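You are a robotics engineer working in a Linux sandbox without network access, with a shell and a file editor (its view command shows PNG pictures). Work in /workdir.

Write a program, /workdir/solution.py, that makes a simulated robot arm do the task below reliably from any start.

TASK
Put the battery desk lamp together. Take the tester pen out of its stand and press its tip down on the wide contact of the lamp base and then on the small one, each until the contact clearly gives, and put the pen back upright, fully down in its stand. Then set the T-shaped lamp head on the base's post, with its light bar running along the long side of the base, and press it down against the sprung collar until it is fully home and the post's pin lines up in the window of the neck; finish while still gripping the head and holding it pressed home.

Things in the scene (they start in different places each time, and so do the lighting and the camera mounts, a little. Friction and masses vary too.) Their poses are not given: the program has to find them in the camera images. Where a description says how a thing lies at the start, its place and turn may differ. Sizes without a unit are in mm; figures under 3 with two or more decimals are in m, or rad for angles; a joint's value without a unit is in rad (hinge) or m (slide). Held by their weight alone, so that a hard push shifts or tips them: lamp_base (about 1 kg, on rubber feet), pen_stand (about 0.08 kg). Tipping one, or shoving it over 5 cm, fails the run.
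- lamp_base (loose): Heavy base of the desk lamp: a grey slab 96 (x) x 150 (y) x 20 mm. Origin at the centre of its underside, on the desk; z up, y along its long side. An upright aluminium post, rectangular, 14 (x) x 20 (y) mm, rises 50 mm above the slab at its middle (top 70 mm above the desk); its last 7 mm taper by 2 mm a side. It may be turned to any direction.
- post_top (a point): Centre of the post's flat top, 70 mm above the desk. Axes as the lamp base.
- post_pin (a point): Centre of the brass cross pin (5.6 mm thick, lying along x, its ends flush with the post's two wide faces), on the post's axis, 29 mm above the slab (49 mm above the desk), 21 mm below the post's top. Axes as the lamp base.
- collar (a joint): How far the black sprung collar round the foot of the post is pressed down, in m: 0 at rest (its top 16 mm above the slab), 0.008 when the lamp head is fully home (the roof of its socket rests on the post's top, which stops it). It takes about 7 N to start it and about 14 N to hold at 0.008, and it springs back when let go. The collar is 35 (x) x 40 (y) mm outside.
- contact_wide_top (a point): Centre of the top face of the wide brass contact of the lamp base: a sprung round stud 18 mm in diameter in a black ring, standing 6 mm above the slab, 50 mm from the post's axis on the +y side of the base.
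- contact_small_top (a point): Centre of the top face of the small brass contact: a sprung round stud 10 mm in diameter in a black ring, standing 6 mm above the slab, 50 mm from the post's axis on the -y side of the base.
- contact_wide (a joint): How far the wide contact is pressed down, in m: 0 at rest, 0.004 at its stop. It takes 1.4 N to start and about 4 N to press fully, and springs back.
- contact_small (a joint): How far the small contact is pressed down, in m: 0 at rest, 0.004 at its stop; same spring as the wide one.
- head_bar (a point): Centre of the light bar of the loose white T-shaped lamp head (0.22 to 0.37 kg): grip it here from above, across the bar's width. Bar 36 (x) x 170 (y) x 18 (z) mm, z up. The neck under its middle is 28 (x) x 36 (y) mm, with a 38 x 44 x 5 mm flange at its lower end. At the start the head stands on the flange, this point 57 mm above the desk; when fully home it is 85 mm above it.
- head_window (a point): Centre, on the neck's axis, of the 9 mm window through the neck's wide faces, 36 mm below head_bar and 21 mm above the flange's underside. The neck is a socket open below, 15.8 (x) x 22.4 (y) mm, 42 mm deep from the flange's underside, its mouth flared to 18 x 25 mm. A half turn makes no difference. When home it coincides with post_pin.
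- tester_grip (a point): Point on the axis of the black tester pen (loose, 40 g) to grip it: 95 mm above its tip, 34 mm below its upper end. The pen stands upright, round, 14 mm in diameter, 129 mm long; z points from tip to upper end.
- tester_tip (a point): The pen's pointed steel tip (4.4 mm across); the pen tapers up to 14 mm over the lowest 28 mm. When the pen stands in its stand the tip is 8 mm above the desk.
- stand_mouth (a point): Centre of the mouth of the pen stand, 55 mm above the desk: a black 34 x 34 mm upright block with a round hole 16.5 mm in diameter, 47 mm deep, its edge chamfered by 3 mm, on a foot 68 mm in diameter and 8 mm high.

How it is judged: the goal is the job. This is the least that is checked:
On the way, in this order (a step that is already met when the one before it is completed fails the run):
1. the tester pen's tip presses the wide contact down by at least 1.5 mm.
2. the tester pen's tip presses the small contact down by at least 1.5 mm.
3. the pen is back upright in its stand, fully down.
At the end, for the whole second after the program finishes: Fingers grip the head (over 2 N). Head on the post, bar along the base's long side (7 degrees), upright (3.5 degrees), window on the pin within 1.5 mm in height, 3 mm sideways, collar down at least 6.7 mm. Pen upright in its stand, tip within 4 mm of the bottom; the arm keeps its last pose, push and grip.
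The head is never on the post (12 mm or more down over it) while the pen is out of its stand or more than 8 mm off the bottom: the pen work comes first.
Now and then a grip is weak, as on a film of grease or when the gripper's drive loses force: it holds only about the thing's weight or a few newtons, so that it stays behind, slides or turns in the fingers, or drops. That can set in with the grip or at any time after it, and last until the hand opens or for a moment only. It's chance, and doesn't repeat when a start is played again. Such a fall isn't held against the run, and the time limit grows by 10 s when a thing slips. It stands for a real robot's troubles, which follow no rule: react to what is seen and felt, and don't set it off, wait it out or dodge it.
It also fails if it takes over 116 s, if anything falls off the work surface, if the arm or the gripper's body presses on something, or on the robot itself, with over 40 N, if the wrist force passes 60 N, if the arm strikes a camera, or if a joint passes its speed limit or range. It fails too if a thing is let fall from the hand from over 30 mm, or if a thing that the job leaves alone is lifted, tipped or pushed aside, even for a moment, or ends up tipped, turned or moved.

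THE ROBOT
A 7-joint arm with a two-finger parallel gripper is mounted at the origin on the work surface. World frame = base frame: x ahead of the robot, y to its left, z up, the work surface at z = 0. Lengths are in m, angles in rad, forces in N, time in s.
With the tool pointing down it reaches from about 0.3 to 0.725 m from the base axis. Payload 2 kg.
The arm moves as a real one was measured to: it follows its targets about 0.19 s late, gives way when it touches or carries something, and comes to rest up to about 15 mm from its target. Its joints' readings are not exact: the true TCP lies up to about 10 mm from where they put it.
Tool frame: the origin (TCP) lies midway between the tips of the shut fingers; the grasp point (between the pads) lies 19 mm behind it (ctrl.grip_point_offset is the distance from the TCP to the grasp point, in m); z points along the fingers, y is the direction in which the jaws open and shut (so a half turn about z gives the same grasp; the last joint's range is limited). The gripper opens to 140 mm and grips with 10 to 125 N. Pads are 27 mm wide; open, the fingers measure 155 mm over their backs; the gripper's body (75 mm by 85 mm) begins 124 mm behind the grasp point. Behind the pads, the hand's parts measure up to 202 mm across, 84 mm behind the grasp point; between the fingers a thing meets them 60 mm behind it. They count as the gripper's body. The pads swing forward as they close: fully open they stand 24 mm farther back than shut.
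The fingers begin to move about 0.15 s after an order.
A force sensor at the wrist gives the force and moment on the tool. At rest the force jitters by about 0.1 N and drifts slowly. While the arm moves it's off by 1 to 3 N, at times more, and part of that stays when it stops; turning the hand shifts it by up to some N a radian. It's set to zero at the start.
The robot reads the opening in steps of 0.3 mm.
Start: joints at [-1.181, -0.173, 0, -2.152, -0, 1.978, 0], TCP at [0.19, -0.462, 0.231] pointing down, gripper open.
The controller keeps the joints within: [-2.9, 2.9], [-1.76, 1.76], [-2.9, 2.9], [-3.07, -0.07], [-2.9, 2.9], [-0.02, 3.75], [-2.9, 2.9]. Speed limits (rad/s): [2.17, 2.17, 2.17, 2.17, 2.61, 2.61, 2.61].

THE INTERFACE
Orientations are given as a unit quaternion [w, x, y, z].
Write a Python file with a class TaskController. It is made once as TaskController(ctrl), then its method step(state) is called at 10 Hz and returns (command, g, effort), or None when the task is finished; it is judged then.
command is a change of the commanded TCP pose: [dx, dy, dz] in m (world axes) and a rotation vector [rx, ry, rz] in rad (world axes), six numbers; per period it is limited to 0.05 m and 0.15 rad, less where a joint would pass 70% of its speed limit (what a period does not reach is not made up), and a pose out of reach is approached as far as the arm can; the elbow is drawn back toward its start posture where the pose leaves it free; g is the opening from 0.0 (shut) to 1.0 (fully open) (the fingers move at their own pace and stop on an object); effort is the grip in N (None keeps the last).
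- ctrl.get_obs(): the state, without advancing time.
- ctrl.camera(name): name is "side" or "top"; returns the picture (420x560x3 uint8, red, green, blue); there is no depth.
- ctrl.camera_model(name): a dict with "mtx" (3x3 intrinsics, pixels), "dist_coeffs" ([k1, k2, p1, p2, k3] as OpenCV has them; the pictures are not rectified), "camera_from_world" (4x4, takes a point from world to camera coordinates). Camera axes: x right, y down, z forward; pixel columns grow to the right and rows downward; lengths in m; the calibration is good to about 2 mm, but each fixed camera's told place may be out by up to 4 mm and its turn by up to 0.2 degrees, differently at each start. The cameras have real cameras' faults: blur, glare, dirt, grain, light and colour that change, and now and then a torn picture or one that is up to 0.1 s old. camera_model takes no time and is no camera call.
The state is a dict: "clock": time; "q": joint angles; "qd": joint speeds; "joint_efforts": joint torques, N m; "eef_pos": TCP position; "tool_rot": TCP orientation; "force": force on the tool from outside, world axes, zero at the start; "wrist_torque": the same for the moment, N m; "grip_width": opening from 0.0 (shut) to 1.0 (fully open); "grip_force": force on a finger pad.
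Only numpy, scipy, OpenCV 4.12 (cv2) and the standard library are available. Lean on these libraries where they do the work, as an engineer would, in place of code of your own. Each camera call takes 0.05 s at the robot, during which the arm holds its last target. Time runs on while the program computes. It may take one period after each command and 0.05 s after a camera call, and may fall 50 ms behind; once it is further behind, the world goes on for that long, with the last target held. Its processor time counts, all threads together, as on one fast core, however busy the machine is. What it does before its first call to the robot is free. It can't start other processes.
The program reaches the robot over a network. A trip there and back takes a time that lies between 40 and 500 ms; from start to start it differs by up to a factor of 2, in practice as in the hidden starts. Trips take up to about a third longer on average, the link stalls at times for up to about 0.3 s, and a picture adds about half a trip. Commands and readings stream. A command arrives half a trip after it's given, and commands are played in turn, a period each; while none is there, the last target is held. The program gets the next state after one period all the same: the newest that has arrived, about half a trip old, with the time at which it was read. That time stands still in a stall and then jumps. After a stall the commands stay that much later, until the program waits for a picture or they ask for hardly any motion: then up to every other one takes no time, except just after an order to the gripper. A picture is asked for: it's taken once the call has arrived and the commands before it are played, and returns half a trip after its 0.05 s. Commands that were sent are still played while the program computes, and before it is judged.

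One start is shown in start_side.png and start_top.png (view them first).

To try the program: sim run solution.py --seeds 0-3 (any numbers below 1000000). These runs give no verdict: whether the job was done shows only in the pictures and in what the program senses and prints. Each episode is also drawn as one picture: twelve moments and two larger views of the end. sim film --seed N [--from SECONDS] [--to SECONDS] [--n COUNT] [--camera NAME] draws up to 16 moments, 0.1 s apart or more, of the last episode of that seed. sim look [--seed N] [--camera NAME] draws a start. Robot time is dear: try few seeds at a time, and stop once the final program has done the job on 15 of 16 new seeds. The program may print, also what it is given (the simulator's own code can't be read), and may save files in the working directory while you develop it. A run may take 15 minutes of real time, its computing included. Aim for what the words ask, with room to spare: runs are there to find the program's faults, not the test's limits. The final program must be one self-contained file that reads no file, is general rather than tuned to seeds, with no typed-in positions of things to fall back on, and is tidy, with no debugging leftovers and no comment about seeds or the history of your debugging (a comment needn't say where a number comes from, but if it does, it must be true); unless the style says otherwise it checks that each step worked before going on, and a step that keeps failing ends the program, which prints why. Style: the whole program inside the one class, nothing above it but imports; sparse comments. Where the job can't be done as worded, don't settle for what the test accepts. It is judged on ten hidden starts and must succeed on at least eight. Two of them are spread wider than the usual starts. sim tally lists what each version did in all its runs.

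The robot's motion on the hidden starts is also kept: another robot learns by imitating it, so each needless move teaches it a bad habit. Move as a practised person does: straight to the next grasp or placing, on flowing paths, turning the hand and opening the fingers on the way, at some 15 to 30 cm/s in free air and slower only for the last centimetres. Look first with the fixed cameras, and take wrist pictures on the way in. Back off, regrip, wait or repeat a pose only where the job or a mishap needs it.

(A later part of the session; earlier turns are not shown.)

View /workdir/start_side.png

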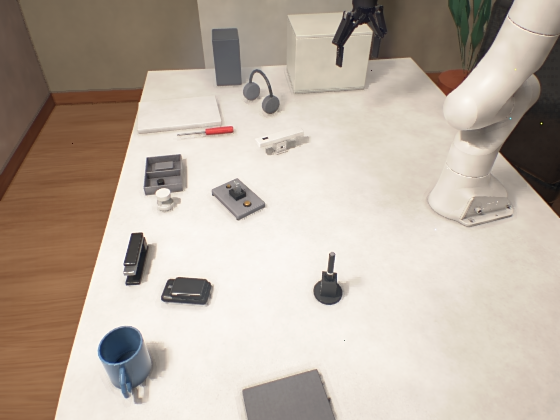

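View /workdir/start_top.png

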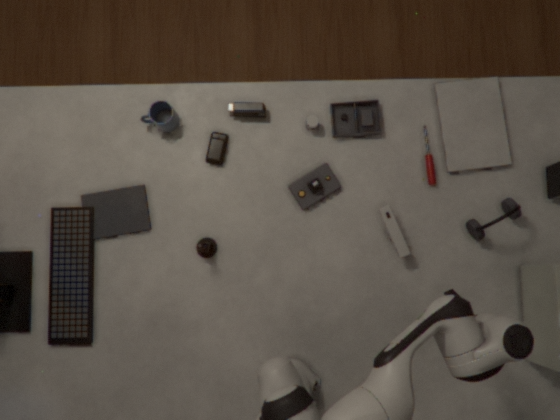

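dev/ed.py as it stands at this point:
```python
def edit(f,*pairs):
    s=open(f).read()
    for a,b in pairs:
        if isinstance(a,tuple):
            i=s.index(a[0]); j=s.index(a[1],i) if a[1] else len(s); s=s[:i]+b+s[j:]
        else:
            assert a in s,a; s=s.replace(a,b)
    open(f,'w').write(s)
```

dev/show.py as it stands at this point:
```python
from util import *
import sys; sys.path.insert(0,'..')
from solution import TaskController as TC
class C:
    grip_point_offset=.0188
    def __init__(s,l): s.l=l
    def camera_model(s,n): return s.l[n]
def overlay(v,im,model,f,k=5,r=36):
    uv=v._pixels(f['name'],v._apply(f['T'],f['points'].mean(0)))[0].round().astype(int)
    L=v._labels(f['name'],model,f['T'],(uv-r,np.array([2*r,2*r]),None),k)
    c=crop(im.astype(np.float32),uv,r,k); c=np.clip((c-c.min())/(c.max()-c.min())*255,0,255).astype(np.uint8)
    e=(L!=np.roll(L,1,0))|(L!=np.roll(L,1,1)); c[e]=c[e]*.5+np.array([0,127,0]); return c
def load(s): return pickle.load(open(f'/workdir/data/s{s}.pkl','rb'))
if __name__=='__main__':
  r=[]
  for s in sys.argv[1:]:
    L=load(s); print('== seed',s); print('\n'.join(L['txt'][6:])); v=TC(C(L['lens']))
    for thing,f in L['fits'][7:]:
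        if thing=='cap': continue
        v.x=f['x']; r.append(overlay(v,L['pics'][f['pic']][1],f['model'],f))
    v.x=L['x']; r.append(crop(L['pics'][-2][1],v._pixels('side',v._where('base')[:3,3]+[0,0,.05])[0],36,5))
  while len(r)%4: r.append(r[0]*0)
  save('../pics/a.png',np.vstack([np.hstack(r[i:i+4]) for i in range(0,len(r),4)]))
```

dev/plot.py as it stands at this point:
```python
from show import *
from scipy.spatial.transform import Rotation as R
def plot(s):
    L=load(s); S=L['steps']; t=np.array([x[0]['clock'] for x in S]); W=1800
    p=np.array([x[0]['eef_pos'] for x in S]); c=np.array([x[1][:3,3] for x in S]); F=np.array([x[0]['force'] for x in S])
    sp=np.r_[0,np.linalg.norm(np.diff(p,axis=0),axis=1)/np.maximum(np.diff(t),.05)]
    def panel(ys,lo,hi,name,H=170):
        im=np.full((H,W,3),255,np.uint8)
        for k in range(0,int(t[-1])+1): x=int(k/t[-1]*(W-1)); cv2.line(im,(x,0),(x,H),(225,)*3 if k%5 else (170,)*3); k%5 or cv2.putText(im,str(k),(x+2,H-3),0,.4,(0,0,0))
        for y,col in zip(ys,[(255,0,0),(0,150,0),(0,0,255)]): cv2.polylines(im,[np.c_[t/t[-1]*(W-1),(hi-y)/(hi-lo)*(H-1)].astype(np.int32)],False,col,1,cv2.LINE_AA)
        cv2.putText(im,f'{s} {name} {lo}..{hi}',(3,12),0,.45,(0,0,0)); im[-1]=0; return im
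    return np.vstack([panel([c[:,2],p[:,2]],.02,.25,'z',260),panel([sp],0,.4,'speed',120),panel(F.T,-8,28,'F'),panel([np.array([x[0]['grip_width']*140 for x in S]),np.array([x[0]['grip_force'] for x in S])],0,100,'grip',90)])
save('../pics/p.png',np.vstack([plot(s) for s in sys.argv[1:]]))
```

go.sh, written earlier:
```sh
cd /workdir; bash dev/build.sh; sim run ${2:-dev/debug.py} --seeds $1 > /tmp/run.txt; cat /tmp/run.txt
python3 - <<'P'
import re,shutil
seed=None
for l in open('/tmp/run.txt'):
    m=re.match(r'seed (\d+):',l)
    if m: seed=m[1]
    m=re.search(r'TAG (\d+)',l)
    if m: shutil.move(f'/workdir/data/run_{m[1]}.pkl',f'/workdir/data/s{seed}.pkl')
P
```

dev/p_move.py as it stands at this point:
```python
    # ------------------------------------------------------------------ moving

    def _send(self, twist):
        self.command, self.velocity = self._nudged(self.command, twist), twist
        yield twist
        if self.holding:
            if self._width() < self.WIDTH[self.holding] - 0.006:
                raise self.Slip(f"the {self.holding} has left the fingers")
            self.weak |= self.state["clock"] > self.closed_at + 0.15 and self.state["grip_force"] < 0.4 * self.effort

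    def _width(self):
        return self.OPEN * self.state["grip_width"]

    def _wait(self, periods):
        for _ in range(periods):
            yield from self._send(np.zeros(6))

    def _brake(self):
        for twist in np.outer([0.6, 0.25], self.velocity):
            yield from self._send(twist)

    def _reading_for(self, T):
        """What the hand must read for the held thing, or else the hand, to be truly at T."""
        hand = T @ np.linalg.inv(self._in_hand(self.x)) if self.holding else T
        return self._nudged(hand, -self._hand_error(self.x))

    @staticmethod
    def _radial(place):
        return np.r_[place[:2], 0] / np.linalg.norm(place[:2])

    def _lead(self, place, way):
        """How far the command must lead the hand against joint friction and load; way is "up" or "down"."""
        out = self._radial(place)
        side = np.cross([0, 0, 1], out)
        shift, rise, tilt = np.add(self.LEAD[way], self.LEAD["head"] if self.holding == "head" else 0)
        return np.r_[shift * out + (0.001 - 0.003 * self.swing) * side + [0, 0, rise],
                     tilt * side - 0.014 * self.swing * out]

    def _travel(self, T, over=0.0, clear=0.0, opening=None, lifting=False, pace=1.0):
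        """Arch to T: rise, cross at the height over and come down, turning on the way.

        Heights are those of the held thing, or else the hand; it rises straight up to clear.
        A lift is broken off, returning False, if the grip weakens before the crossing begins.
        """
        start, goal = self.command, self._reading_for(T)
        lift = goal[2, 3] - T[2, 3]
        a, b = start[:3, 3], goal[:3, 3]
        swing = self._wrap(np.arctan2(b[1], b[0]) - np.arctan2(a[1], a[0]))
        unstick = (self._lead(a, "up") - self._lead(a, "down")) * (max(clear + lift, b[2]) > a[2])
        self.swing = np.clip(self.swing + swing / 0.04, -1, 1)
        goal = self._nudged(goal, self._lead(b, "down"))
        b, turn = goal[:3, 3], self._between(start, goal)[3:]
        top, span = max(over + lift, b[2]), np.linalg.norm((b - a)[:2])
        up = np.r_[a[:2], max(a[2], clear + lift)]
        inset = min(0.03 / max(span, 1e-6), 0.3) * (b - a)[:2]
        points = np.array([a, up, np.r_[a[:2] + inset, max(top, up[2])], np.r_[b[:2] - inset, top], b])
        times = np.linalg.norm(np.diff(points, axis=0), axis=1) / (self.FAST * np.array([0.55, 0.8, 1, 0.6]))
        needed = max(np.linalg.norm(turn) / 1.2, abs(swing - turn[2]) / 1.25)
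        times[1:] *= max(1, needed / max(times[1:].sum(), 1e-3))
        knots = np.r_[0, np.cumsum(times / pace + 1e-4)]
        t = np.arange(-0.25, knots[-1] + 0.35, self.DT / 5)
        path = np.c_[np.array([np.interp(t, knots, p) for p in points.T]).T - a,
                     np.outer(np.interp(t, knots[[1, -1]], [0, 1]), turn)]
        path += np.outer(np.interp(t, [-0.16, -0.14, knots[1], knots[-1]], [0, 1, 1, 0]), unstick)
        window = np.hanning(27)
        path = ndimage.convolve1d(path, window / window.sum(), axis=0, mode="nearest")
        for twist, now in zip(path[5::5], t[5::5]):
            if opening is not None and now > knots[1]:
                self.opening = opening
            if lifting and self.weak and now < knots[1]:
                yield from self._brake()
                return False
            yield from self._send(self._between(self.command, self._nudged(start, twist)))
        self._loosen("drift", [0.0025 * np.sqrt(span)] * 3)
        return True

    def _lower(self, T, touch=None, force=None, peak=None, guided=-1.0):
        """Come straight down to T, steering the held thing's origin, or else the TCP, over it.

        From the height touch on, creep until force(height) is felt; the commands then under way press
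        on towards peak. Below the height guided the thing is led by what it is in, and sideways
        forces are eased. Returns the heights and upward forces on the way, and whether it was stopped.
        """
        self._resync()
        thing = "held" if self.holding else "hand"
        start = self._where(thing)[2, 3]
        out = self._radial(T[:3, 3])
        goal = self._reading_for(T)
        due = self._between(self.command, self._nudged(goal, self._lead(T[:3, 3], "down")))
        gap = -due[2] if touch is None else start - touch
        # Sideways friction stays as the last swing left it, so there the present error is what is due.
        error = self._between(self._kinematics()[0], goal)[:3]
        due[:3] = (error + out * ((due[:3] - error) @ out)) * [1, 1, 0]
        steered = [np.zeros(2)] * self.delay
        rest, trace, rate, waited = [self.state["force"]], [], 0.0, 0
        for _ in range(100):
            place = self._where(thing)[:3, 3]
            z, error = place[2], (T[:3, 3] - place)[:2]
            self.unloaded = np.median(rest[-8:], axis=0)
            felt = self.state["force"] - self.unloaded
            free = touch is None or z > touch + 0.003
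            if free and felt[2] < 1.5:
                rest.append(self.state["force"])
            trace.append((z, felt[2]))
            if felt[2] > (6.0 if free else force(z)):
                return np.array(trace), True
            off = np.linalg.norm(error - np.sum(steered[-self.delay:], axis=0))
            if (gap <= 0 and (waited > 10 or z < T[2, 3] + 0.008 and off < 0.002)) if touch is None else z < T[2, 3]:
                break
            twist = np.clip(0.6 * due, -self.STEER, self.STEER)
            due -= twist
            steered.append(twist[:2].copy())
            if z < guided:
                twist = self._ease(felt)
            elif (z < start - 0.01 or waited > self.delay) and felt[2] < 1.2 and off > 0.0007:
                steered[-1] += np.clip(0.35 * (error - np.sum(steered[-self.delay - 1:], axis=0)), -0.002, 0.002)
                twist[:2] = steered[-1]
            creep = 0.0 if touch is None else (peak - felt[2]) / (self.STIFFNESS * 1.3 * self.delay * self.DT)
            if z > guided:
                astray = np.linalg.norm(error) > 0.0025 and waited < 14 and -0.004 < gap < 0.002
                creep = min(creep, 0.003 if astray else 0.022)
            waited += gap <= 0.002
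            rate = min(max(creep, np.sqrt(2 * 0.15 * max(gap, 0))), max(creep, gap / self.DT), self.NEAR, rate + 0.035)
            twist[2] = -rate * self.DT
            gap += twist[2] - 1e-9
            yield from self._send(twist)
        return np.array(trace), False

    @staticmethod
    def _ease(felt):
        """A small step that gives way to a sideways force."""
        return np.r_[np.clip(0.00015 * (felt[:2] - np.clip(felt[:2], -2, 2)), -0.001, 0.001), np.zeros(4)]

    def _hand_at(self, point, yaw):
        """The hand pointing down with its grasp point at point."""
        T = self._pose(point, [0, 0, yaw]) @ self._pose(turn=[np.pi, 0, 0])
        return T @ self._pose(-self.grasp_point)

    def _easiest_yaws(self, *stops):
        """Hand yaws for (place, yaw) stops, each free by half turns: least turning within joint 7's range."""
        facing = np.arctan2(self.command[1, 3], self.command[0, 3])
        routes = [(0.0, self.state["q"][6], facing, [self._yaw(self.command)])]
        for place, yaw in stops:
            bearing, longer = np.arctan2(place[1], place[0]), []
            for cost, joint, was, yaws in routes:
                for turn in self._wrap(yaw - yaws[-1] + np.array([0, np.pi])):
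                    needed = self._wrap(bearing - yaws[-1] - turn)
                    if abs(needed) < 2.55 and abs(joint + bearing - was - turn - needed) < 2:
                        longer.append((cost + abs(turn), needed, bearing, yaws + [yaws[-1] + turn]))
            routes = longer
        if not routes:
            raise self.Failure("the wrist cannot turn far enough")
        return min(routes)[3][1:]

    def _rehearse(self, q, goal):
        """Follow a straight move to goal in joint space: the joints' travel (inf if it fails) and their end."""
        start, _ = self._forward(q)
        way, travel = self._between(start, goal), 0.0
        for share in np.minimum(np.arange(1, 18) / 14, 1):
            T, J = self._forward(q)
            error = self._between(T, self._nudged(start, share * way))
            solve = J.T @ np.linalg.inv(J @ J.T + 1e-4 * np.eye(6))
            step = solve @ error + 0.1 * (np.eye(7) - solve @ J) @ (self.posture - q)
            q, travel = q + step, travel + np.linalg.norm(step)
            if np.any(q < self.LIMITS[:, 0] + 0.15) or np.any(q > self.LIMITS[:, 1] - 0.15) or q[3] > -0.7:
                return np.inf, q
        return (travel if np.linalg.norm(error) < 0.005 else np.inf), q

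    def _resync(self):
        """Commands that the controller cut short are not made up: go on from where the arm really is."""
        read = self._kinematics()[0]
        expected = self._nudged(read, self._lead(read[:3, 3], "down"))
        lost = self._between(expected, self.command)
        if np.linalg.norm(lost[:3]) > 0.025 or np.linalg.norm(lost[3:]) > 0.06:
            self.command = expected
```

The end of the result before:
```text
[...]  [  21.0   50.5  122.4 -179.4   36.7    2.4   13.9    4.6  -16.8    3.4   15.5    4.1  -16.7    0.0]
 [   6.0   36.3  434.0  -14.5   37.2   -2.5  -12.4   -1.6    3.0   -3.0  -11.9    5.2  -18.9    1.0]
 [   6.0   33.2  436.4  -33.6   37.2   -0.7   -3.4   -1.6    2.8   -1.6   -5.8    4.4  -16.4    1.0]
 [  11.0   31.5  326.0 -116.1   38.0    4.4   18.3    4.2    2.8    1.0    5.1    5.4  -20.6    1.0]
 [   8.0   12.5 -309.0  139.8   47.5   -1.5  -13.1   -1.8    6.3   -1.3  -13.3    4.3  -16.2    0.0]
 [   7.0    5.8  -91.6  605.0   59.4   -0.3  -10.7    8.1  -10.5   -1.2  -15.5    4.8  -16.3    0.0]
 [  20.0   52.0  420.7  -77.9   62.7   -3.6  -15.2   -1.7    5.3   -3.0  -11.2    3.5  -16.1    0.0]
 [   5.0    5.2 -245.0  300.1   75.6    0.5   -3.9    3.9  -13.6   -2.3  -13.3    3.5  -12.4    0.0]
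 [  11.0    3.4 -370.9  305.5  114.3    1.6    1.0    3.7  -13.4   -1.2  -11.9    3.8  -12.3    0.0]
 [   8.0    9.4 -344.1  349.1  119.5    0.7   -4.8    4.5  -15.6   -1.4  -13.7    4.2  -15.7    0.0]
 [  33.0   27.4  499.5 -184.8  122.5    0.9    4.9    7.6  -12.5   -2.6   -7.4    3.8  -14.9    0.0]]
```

```bash
cd /workdir/dev && python3 - <<'E'
import numpy as np
from scipy.optimize import least_squares as ls
R=np.load('/tmp/R.npy'); R=R[abs(R[:,12])<25]
q2,q3,q5=R[:,2:5].T/1e3; s0,r0,s1,r1=R[:,5],R[:,6],R[:,9],R[:,10]
def roll(p): return np.clip(r0+p[0]*q3*(q2-p[1]),p[2],p[3])
f=ls(lambda p:roll(p)-r1,[300,.23,-16,14],loss='soft_l1',f_scale=3); print(f.x,'rms',np.std(roll(f.x)-r1),'vs',np.std(r0-r1))
d=roll(f.x)-r0
A=np.c_[d,np.ones(len(d))]; c=np.linalg.lstsq(A,s1-s0,rcond=None)[0]; e=A@c-(s1-s0); print(c,e.std(),abs(e).max(),'vs',np.std(s1-s0),abs(s1-s0).max())
A=np.c_[roll(f.x),np.ones(len(d))]; c=np.linalg.lstsq(A,s1,rcond=None)[0]; e=A@c-s1; print('absolute',c,e.std(),abs(e).max())
A=np.c_[roll(f.x),np.ones(len(d)),s0,r0]; c=np.linalg.lstsq(A,s1,rcond=None)[0]; e=A@c-s1; print('both',c,e.std(),abs(e).max())
print(np.polyfit(r1,s1,1), np.std(s1-np.polyval(np.polyfit(r1,s1,1),r1)))
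for h in (0,1): m=R[:,13]==h; print('out/pitch',R[m,11].mean(),R[m,11].std(),R[m,12].mean(),R[m,12].std())
E
```

```text
[ 3.04103967e+02  2.15708731e-01 -1.52844628e+01  1.42227350e+01] rms 3.9300398620312715 vs 7.746346626026884
[0.23350924 0.15225901] 1.1342430561088384 4.2919804052738915 vs 1.9595506934067624 8.272381730720406
absolute [0.19168146 1.20754736] 1.2518279380631643 3.7454162363067747
both [ 0.22023334  0.47921985  0.6625918  -0.17103087] 1.0542127504257328 3.021049377499454
[0.20442614 1.13057636] 0.9888074257621766
out/pitch 4.356095306788703 1.7832548521448557 -14.876719546653918 4.802751136088719
out/pitch 5.951554219813713 1.231685283263099 -20.301194746936787 1.7112276103556694
```

```bash
cd /workdir/dev && python3 - <<'E'
from ed import edit
edit('p_move.py',(('''        out = self._radial(T[:3, 3])
        goal = self._reading_for(T)
''','''        steered = [np.zeros(2)]'''),'''        self._foresee_swing()
        due = self._between(self.command, self._nudged(self._reading_for(T), self._lead(T[:3, 3], "down")))
        gap, due[2] = -due[2] if touch is None else start - touch, 0
'''),
('''    def _travel(self''','''    def _foresee_swing(self):
        """The way the wrist's friction now lags, and will after a descent while the elbow drifts back."""
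        read, q = self._kinematics()[0], self.state["q"]
        roll = self._between(read, self.command)[3:] @ self._radial(read[:3, 3])
        self.swing = np.clip(-(roll + 0.3 * q[2] * (q[1] - 0.22)) / 0.014, -1, 1)

    def _travel(self'''))
E
bash go.sh 34-37 | grep -v -e drawn -e printed -e TAG; python3 show.py 34 35 36 37 | grep -E "seed|lower|obs|grip" | cut -c1-120
```

```bash
cd /workdir/dev && python3 plot.py 34 35 36 37; cat end.py
```

```text
seed 34: ran (47.76 s, 0.87 s of it while the program computed)
  peaks (forces smoothed over 0.04 s; joint_speed as a share of its limit): {'wrist_N': 24.84, 'joint_speed': 0.26}
    8.4 s: the grip on the pen is weak
    11.6 s: the grip on the pen is weak
    18.4 s: the wide contact gave 3.5 mm
    22.9 s: the small contact gave 3.1 mm
    28.1 s: the pen is down in its stand
    36.3 s: the grip on the head is weak
    45.3 s: done: the head is held home with 25 N, its bar 84.8 mm above the desk
seed 35: ran (38.68 s, 0.98 s of it while the program computed)
  peaks (forces smoothed over 0.04 s; joint_speed as a share of its limit): {'wrist_N': 22.48, 'joint_speed': 0.28}
    11.5 s: the wide contact gave 3.7 mm
    16.6 s: the small contact gave 3.7 mm
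    22.1 s: the pen is down in its stand
    36.3 s: done: the head is held home with 24 N, its bar 84.5 mm above the desk
seed 36: ran (38.59 s, 0.95 s of it while the program computed)
  peaks (forces smoothed over 0.04 s; joint_speed as a share of its limit): {'wrist_N': 23.79, 'joint_speed': 0.4}
    13.3 s: the wide contact gave 3.5 mm
    17.9 s: the small contact gave 2.9 mm
    23.8 s: the pen is down in its stand
    36.5 s: done: the head is held home with 24 N, its bar 85.0 mm above the desk
seed 37: ran (36.67 s, 0.95 s of it while the program computed)
  peaks (forces smoothed over 0.04 s; joint_speed as a share of its limit): {'wrist_N': 21.95, 'joint_speed': 0.32}
    12.1 s: the wide contact gave 3.9 mm
    16.2 s: the small contact gave 2.2 mm
    21.1 s: the pen is down in its stand
    34.8 s: done: the head is held home with 23 N, its bar 83.5 mm above the desk
4 run
== seed 34
0.7 obs cap top True m 0.96 r_mm [-1.53 -2.  ] sig 0.50 sd [0.3  0.36]
4.2 obs hand side True m 0.96 r_mm [-6.96 -5.15] sig 1.91 sd [0.45 1.2 ]
4.6 obs cap top True m 0.96 r_mm [-2.14 -1.08] sig 0.67 sd [0.41 0.39]
5.9 lower 1.3s False err [ 0.65 -0.41 -6.63 -1.77 -0.22 -7.66] 
6.5 grip pen 11.89 58.28 [0.13 0.34 0.48 1.07] held [ 0.15  0.    0.42 -0.02  1.03  0.  ]
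8.4 lower 0.8s False err [ 1.18  0.54 -4.17  3.55 -0.58 -0.51] 
8.4 !!!!!! the grip on the pen is weak
9.1 lower 0.1s False err [ 0.43  0.19 -1.55  1.91 -0.35 -7.47] 
9.7 grip pen 11.89 59.31 [-0.32 -0.62  1.23 -2.15] held [-0.33 -0.01  1.23  0.07 -2.    0.  ]
11.6 lower 0.8s False err [ 0.81 -0.2  -3.44  1.03 -0.16 -0.5 ] 
11.6 !!!!!! the grip on the pen is weak
12.3 lower 0.1s False err [ 0.06  0.17 -1.17  2.81 -0.69 -8.14] 
12.9 grip pen 11.89 58.31 [-0.   -0.88  1.24 -3.01] held [-0.59 -0.    1.22  0.03 -2.79  0.  ]
16.3 obs held side True m 0.98 r_mm [ 0.08  0.43 -0.2 ] sig 0.24 sd [0.31 0.91 1.02]
18.4 lower 2.1s True err [-0.59 -0.15 -5.42 -1.46  0.38 -7.14] 
20.6 obs held side True m 0.98 r_mm [-0.95 -0.79  0.18] sig 0.81 sd [0.29 1.05 1.26]
22.9 lower 2.4s True err [-0.32 -0.49 -5.28 -1.    1.35 -0.22] 
25.8 obs held side True m 0.97 r_mm [ 2.18  1.46 -0.81] sig 1.26 sd [0.45 1.53 1.71]
25.8 obs stand side True m 0.98 r_mm [-1.04  0.28  0.04] sig 0.11 sd [0.37 0.67 0.9 ]
27.8 lower 2.0s True err [ 0.48  0.15 -7.6   1.36 -1.    9.36] 
32.2 obs hand side True m 0.93 r_mm [-2.48  0.06] sig 0.83 sd [0.55 0.77]
33.3 lower 1.1s False err [ 0.48  0.99 -7.06  1.74  2.04 19.53] 
33.9 grip head 32.83 82.27 [ 1.36 -0.27  0.23 -5.43] held [-1.03 -0.01  0.51  0.05 -5.45  0.  ]
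36.3 lower 1.3s False err [-2.17  1.86 -9.21  1.27  6.42 10.19] 
36.3 !!!!!! the grip on the head is weak
37.5 lower 0.6s False err [-0.58 -1.75 -6.86  0.87  8.73 18.7 ] 
38.2 grip head 32.83 81.61 [ 1.35  0.88  1.83 -3.92] held [-1.32  0.01  1.75 -0.03 -3.84  0.  ]
40.9 obs held side True m 0.85 r_mm [2.34 1.89 0.22] sig 1.25 sd [0.57 0.44 0.36]
44.7 lower 3.8s True err [  1.88   0.64  -4.96 -10.47   0.09 -12.76] 
== seed 35
0.7 obs cap top True m 0.98 r_mm [-2.04 -0.51] sig 0.40 sd [0.23 0.22]
4.0 obs hand side True m 0.95 r_mm [-3.92 -6.62] sig 1.69 sd [0.5  1.15]
4.5 obs cap top True m 0.98 r_mm [-0.91 -0.06] sig 0.26 sd [0.26 0.27]
5.8 lower 1.3s False err [ 0.23 -0.9  -4.77 -3.4   0.48 -7.92] 
6.3 grip pen 11.89 58.27 [ 0.04 -0.36  0.15 -0.39] held [-0.31 -0.    0.17  0.01 -0.39  0.  ]
9.0 obs held side True m 0.97 r_mm [-1.09 -2.19  0.49] sig 1.17 sd [0.41 1.35 1.87]
11.5 lower 2.4s True err [-0.12  2.85 -4.4  18.91 -0.84 -4.29] 
13.6 obs held side True m 0.97 r_mm [-0.72 -2.27  0.57] sig 1.14 sd [0.4  1.19 1.77]
16.6 lower 3.0s True err [-0.27  0.33 -4.55  7.9   1.29  6.85] 
19.6 obs held side True m 0.95 r_mm [2.53 3.49 1.52] sig 1.82 sd [0.58 1.89 2.49]
19.6 obs stand side True m 0.98 r_mm [-0.25  0.95 -0.83] sig 0.16 sd [0.39 0.68 1.02]
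21.8 lower 2.2s True err [ 0.51 -0.46 -8.06  1.45 -0.69  3.82] 
25.9 obs hand side True m 0.97 r_mm [0.88 0.59] sig 0.33 sd [0.32 0.46]
27.1 lower 1.2s False err [ 0.32  1.74 -7.11  1.48  0.45 -2.25] 
27.7 grip head 32.83 81.97 [ 0.37 -0.13  0.87 -1.74] held [-0.3   0.    0.82 -0.   -1.7   0.  ]
30.8 obs held side True m 0.92 r_mm [-3.28 -0.25] sig 1.47 sd [0.68 0.84]
35.7 lower 4.9s True err [ -0.54  -0.26  -4.66 -19.22   5.74  -7.44] 
== seed 36
0.6 obs cap top True m 0.99 r_mm [-2.84  2.01] sig 0.79 sd [0.2  0.19]
5.8 obs hand side True m 0.92 r_mm [-9.66 -1.05] sig 2.07 sd [0.4  0.84]
6.1 obs cap top True m 0.99 r_mm [-5.11 -0.73] sig 1.41 sd [0.2  0.18]
7.3 lower 1.2s False err [ 0.54 -0.35 -7.18 -1.46 -2.96 12.06] 
7.8 grip pen 12.73 36.09 [-0.44  1.46 -2.9   3.42] held [ 1.25 -0.   -2.81  0.    3.3   0.  ]
11.2 obs held side True m 0.97 r_mm [ 1.26  1.62 -2.85] sig 1.36 sd [0.41 1.36 2.1 ]
13.3 lower 2.1s True err [-1.44  0.11 -5.51  2.03  2.64  5.9 ] 
15.4 obs held side True m 0.97 r_mm [-0.25  0.11 -0.47] sig 0.25 sd [0.53 1.4  2.04]
17.9 lower 2.5s True err [-1.13  0.02 -5.37 -5.    4.24  6.55] 
21.4 obs held side True m 0.97 r_mm [-1.08  1.15  2.01] sig 1.03 sd [0.42 1.73 2.08]
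21.4 obs stand side True m 0.98 r_mm [0.29 0.03 0.11] sig 0.03 sd [0.24 0.32 0.83]
23.5 lower 2.1s True err [-1.58  1.16 -7.82 11.13  4.06  6.16] 
28.4 obs hand side True m 0.94 r_mm [ 2.09 -2.58] sig 1.03 sd [0.53 1.11]
29.5 lower 1.1s False err [ 0.07 -1.48 -6.13  0.16 -2.36  8.52] 
30.1 grip head 33.11 83.17 [1.38 0.72 0.24 2.42] held [ 1.4   0.01  0.43 -0.07  2.42  0.  ]
32.5 obs held side True m 0.80 r_mm [-0.13  0.27] sig 0.15 sd [0.65 0.68]
36.0 lower 3.5s True err [-1.22 -0.   -5.15 -1.32  4.72 -5.65] 
== seed 37
0.5 obs cap top True m 0.99 r_mm [-6.54 -0.08] sig 1.30 sd [0.23 0.17]
4.9 obs hand side True m 0.95 r_mm [-4.92 -1.28] sig 1.14 sd [0.29 0.68]
5.2 obs cap top True m 0.96 r_mm [-3.52 -0.35] sig 0.96 sd [0.36 0.36]
6.5 lower 1.3s False err [ 1.52 -0.23 -3.91  1.03 -1.09 -6.57] 
7.0 grip pen 11.89 58.26 [-0.4   0.12  0.76 -0.19] held [ 0.28 -0.    0.91  0.04  0.02  0.  ]
9.6 obs held side True m 0.97 r_mm [-1.42 -1.75 -0.82] sig 0.96 sd [0.36 0.74 1.22]
12.1 lower 2.5s True err [-0.74 -0.84 -1.21 -3.42 -0.32  6.95] 
14.1 obs held side True m 0.98 r_mm [-1.57  0.63 -0.18] sig 1.13 sd [0.36 0.71 1.13]
16.2 lower 2.1s True err [-1.07  0.38 -5.52  3.02  1.84  2.65] 
18.9 obs held side True m 0.97 r_mm [ 0.64  2.2  -0.05] sig 0.79 sd [0.34 0.57 0.86]
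18.9 obs stand side True m 0.98 r_mm [-1.67  1.19  0.35] sig 0.21 sd [0.27 0.32 0.8 ]
20.8 lower 1.9s True err [ 1.4  -1.35 -7.29  0.6  -1.97 -6.82] 
25.6 obs hand side True m 0.87 r_mm [ 1.91 -2.03] sig 0.77 sd [0.76 2.13]
26.6 lower 1.0s False err [-1.07 -1.4  -3.16 -0.14 -0.32 -5.16] 
27.1 grip head 33.11 81.12 [ 2.44  0.08 -0.36 -1.89] held [ 0.87  0.03 -0.29 -0.18 -1.77  0.  ]
30.6 obs held side True m 0.70 r_mm [ 1.48 -1.05 -1.42] sig 1.59 sd [0.49 0.36 0.4 ]
34.2 lower 3.7s True err [ 1.29  0.13 -3.66 15.35  5.29 10.79]
```

```text
from show import *
r=[]
for s in sys.argv[1:]:
    L=load(s); r.append(np.hstack([L['pics'][-1][1][80:330,110:490],L['pics'][-2][1][100:350,100:440]]))
if len(r)%2: r.append(r[0]*0)
save('../pics/b.png',cv2.resize(np.vstack([np.hstack(r[i:i+2]) for i in range(0,len(r),2)]),None,fx=1.3,fy=1.3,interpolation=cv2.INTER_CUBIC))
```

```bash
cd /workdir/dev && python3 show.py 35 36 37 | grep -A2 -E "True err" | grep -v -e obs -e '^--'| cut -c1-170; python3 show.py 37 >/dev/null
```

View /workdir/pics/p.png

```text
11.5 lower 2.4s True err [-0.12  2.85 -4.4  18.91 -0.84 -4.29] 
       30.3:0.2 29.8:0.3 28.6:-0.1 26.8:-0.1 25.1:1.3 24.5:2.2 24.1:2.1 23.4:2.8 22.7:3.2 22.2:3.7 21.5:4.2 21.4:5.8
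11.5 felt 22.50 None [-1.1] 0.69
16.6 lower 3.0s True err [-0.27  0.33 -4.55  7.9   1.29  6.85] 
       30.1:0.1 30.1:0.0 29.7:0.1 28.6:0.3 27.4:0.4 25.3:1.4 24.6:1.8 24.4:2.3 23.7:2.7 23.0:3.1 22.2:3.8 21.6:5.4
16.6 felt 22.50 None [-0.95] 0.60
21.8 lower 2.2s True err [ 0.51 -0.46 -8.06  1.45 -0.69  3.82] 
       52.6:-0.3 42.4:-0.3 32.8:-0.2 25.0:-0.4 19.0:-0.4 15.3:-0.1 13.5:0.1 12.6:0.2 11.8:0.3 10.8:0.6 9.4:0.1 9.1:4.1
22.1 !!!!!! the pen is down in its stand
35.7 lower 4.9s True err [ -0.54  -0.26  -4.66 -19.22   5.74  -7.44] 
       35.7:7.5 35.6:8.1 34.9:8.7 33.6:8.9 32.2:10.3 31.1:11.3 30.0:11.7 29.0:12.6 28.1:13.7 27.8:16.5 27.7:17.4 27.7:18.6
36.3 !!!!!! done: the head is held home with 24 N, its bar 84.5 mm above the desk
13.3 lower 2.1s True err [-1.44  0.11 -5.51  2.03  2.64  5.9 ] 
       39.4:-0.9 33.9:-1.1 32.1:-0.0 31.1:0.0 29.7:-0.0 28.1:-0.3 26.0:1.4 25.2:2.4 24.6:2.7 23.9:3.7 22.8:3.7 22.5:5.6
13.3 felt 22.50 None [0.01] 0.00
17.9 lower 2.5s True err [-1.13  0.02 -5.37 -5.    4.24  6.55] 
       32.7:0.0 32.7:-0.1 32.8:0.1 32.5:0.2 31.2:0.4 29.2:0.1 27.2:0.4 25.3:2.1 24.8:2.7 24.2:3.1 23.3:3.6 22.4:6.7
17.9 felt 22.50 None [-0.13] 0.08
23.5 lower 2.1s True err [-1.58  1.16 -7.82 11.13  4.06  6.16] 
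       53.2:-0.2 44.2:0.4 34.5:0.1 25.9:-0.7 19.4:-0.5 15.1:-0.3 12.9:-0.5 12.3:-0.3 12.1:-0.0 11.3:0.1 9.8:-0.2 8.8:4.4
23.8 !!!!!! the pen is down in its stand
36.0 lower 3.5s True err [-1.22 -0.   -5.15 -1.32  4.72 -5.65] 
       53.6:0.4 49.1:-0.1 44.2:0.2 38.8:-0.7 35.0:6.8 35.0:7.6 34.5:8.4 32.9:9.8 30.4:11.4 28.8:13.0 28.2:16.6 28.2:18.6
36.5 !!!!!! done: the head is held home with 24 N, its bar 85.0 mm above the desk
12.1 lower 2.5s True err [-0.74 -0.84 -1.21 -3.42 -0.32  6.95] 
       31.3:-0.2 31.3:-0.2 31.3:0.2 30.7:0.2 29.1:0.4 27.1:0.4 24.7:0.4 23.1:1.2 22.1:1.6 21.0:1.6 19.2:2.3 18.2:5.7
12.1 felt 22.50 None [-4.29] 1.96
16.2 lower 2.1s True err [-1.07  0.38 -5.52  3.02  1.84  2.65] 
       37.6:-0.6 33.3:-0.2 31.1:-0.3 30.0:-0.1 28.5:-0.1 26.9:-0.1 24.7:1.3 23.7:2.2 23.4:2.4 22.7:3.8 22.6:4.5 22.5:5.5
16.2 felt 22.50 None [0.02] 0.01
20.8 lower 1.9s True err [ 1.4  -1.35 -7.29  0.6  -1.97 -6.82] 
       59.4:0.3 50.2:-0.1 40.9:0.3 31.4:-0.0 24.2:-0.4 19.1:-0.5 15.5:-0.2 13.3:-0.5 12.0:-0.1 10.8:-0.1 9.3:-0.0 8.3:4.2
21.1 !!!!!! the pen is down in its stand
34.2 lower 3.7s True err [ 1.29  0.13 -3.66 15.35  5.29 10.79] 
       48.1:-0.0 43.0:0.0 37.4:0.5 33.8:7.2 33.7:8.2 33.1:9.0 31.7:9.6 30.1:11.5 28.9:12.3 27.5:13.3 26.7:16.6 26.7:19.0
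34.8 !!!!!! done: the head is held home with 23 N, its bar 83.5 mm above the desk
```

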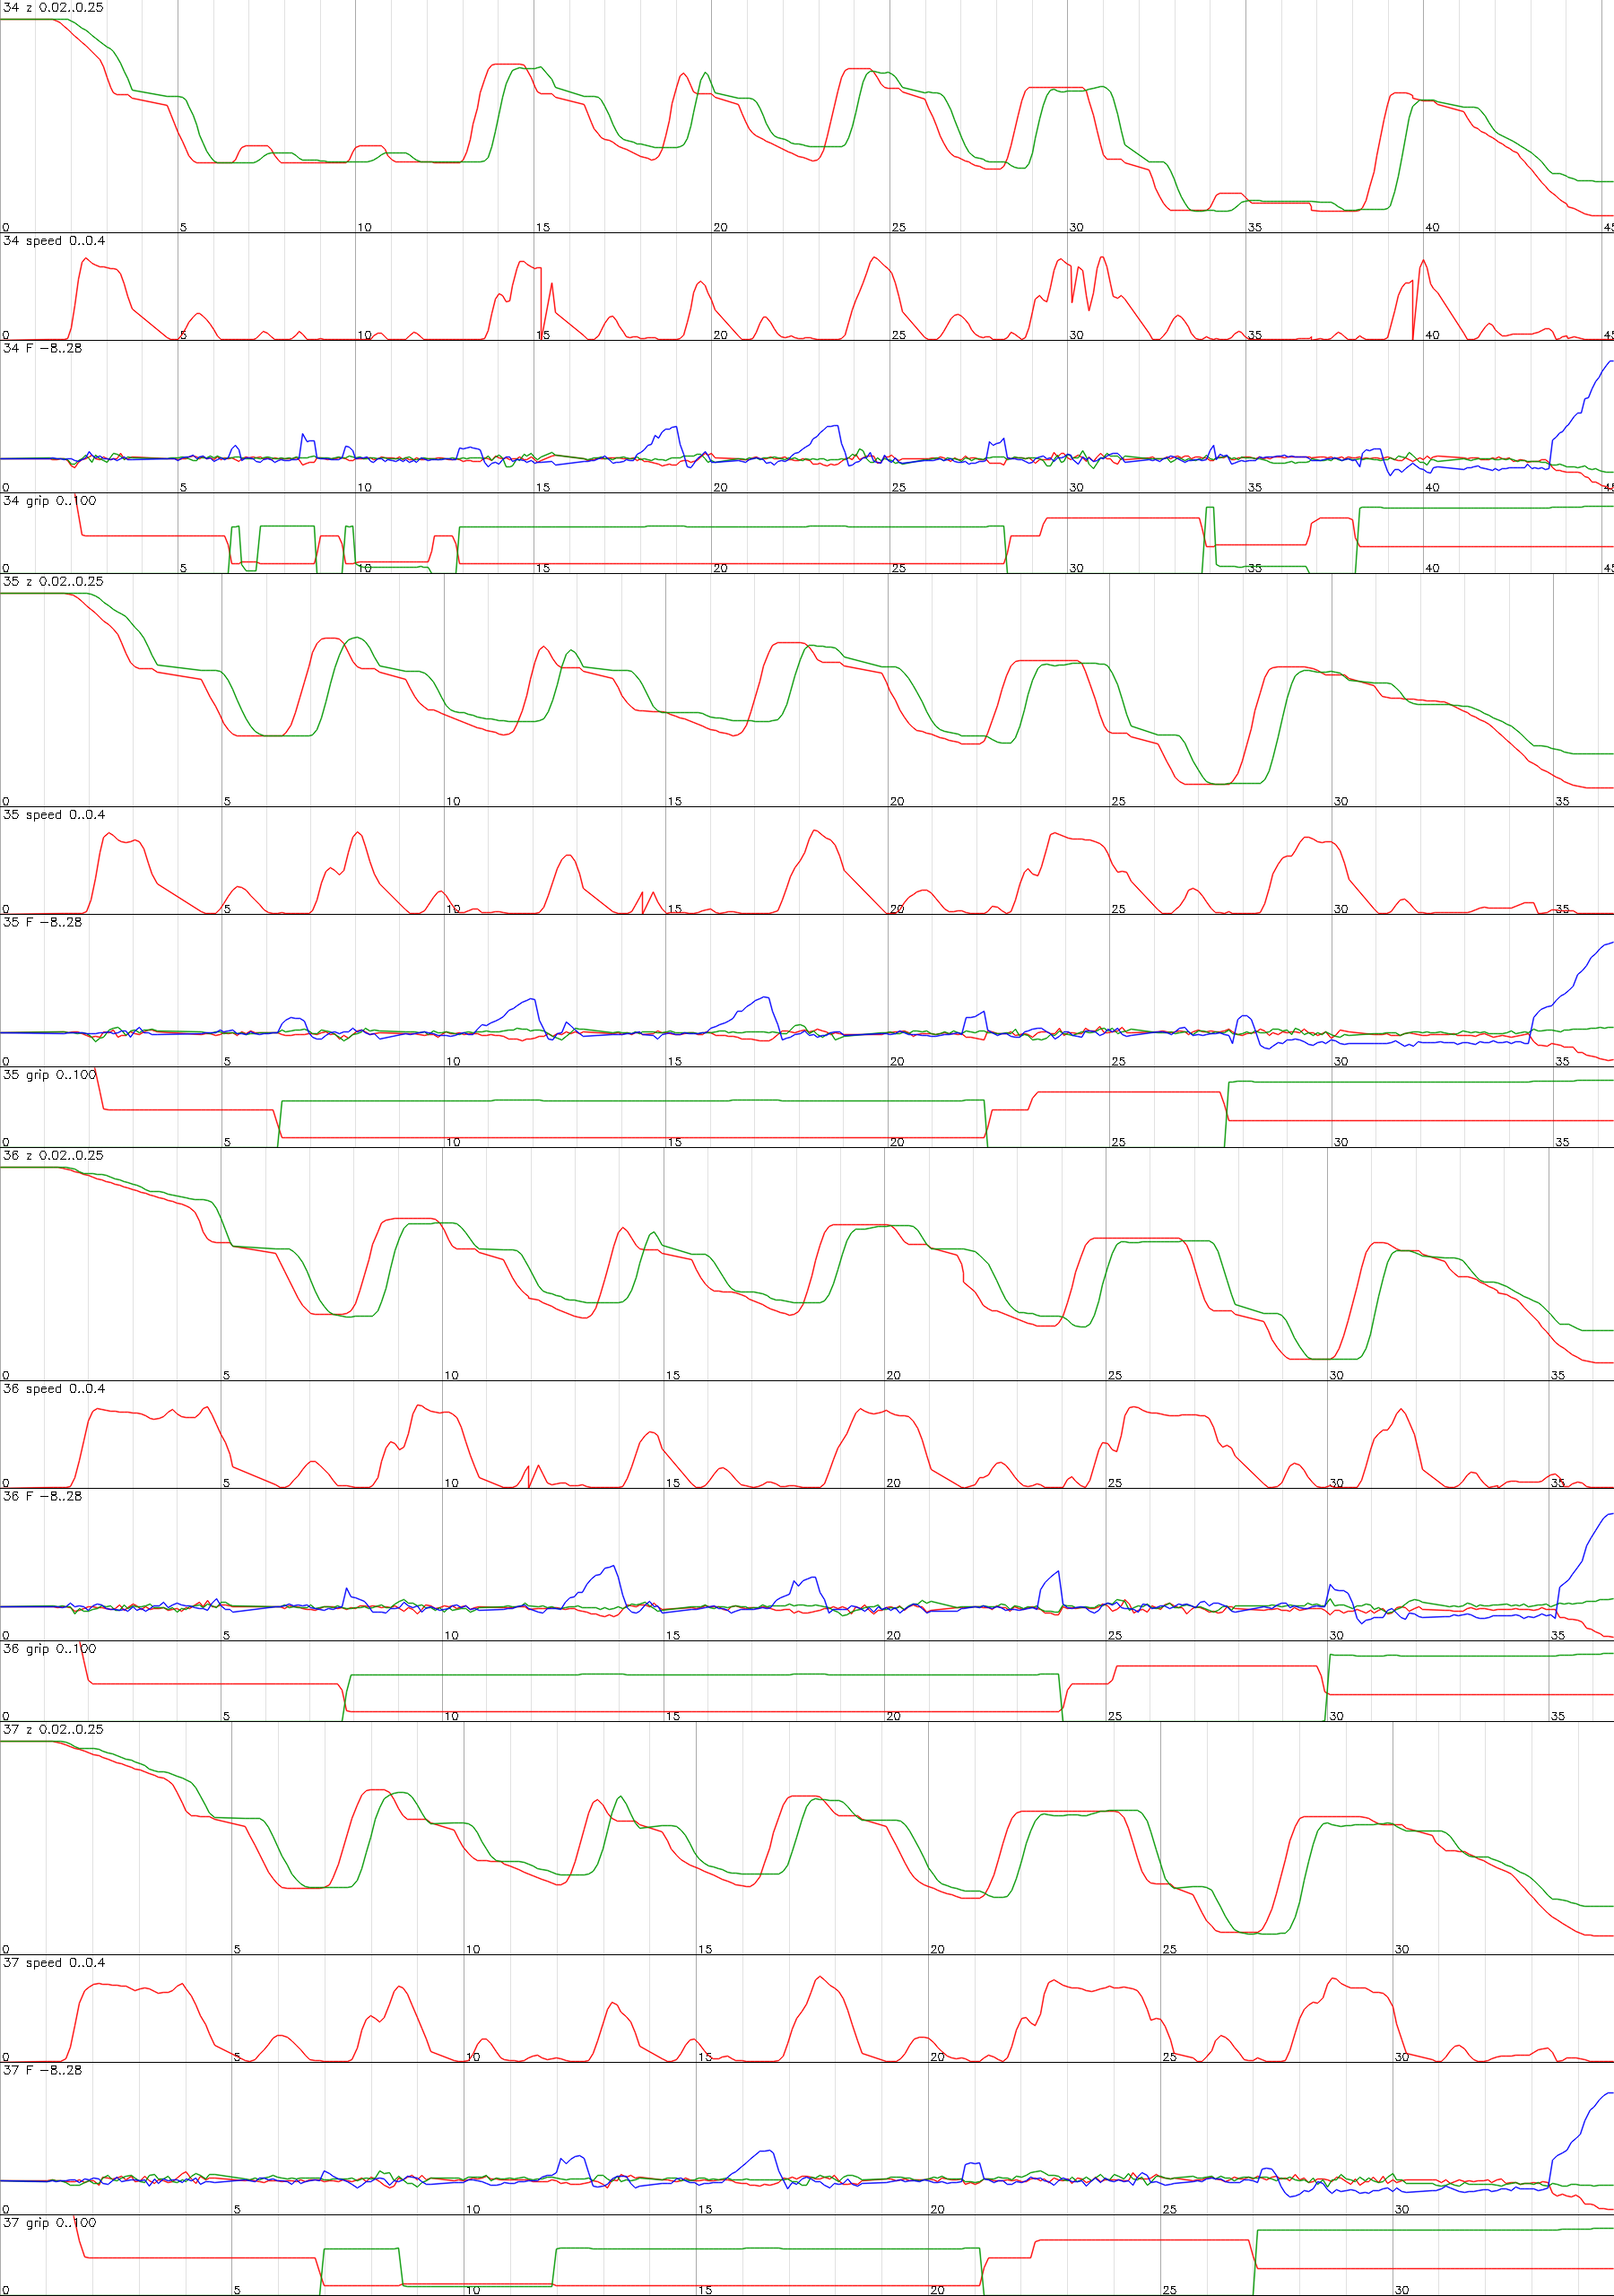

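```bash
cd /workdir/dev && cat > t_all.py <<'E'
from show import *
import glob,time
d=pickle.load(open(sorted(glob.glob('../data/cap_*.pkl'))[0],'rb')); print(type(d), d.keys() if isinstance(d,dict) else len(d))
P={'base':[],'stand':[],'head':[]}
for s in range(0,38):
    try: L=load(s)
    except Exception: continue
    if len(L['pics'])<3 or len(L['pics'][0])<8: continue
    v=TC(C(L['lens'])); v.state=L['pics'][1][2]; ims={p[0]:p[1].astype(np.float32) for p in L['pics'][:2]}
    ok=[v._enter(k,f(ims)) for k,f in (('base',v._find_base),('stand',v._find_stand),('head',v._find_head))]
    if not all(ok): print(s,ok)
    for k in P: P[k].append(v._where(k)[:3,3])
out=[]
for n in ('top','side'):
    im=ims[n].astype(np.uint8).copy()
    for k,c in zip(P,((255,0,0),(0,255,0),(0,0,255))):
        for u in v._pixels(n,np.array(P[k])): cv2.circle(im,tuple(u.astype(int)),2,c,-1)
    out.append(im)
for k in P: a=np.array(P[k]); print(k,len(a),a.min(0),a.max(0),np.linalg.norm(a,axis=1).min(),np.linalg.norm(a,axis=1).max())
save('../pics/a.png',cv2.resize(np.hstack(out),None,fx=1.6,fy=1.6))
E
python3 t_all.py
```

View /workdir/pics/a.png

```text
<class 'dict'> dict_keys(['st', 'im', 'cm'])
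base 27 [ 0.45025862 -0.10894858  0.        ] [0.66675021 0.15477846 0.        ] 0.4528259185425552 0.6696484121661517
stand 27 [ 0.3626627  -0.41499084  0.        ] [0.59270391 0.36512424 0.        ] 0.4218651247521087 0.683680964415774
head 27 [ 0.38292609 -0.46025355  0.        ] [0.60711747 0.38162472 0.        ] 0.48142828652829456 0.7056058300362159
```

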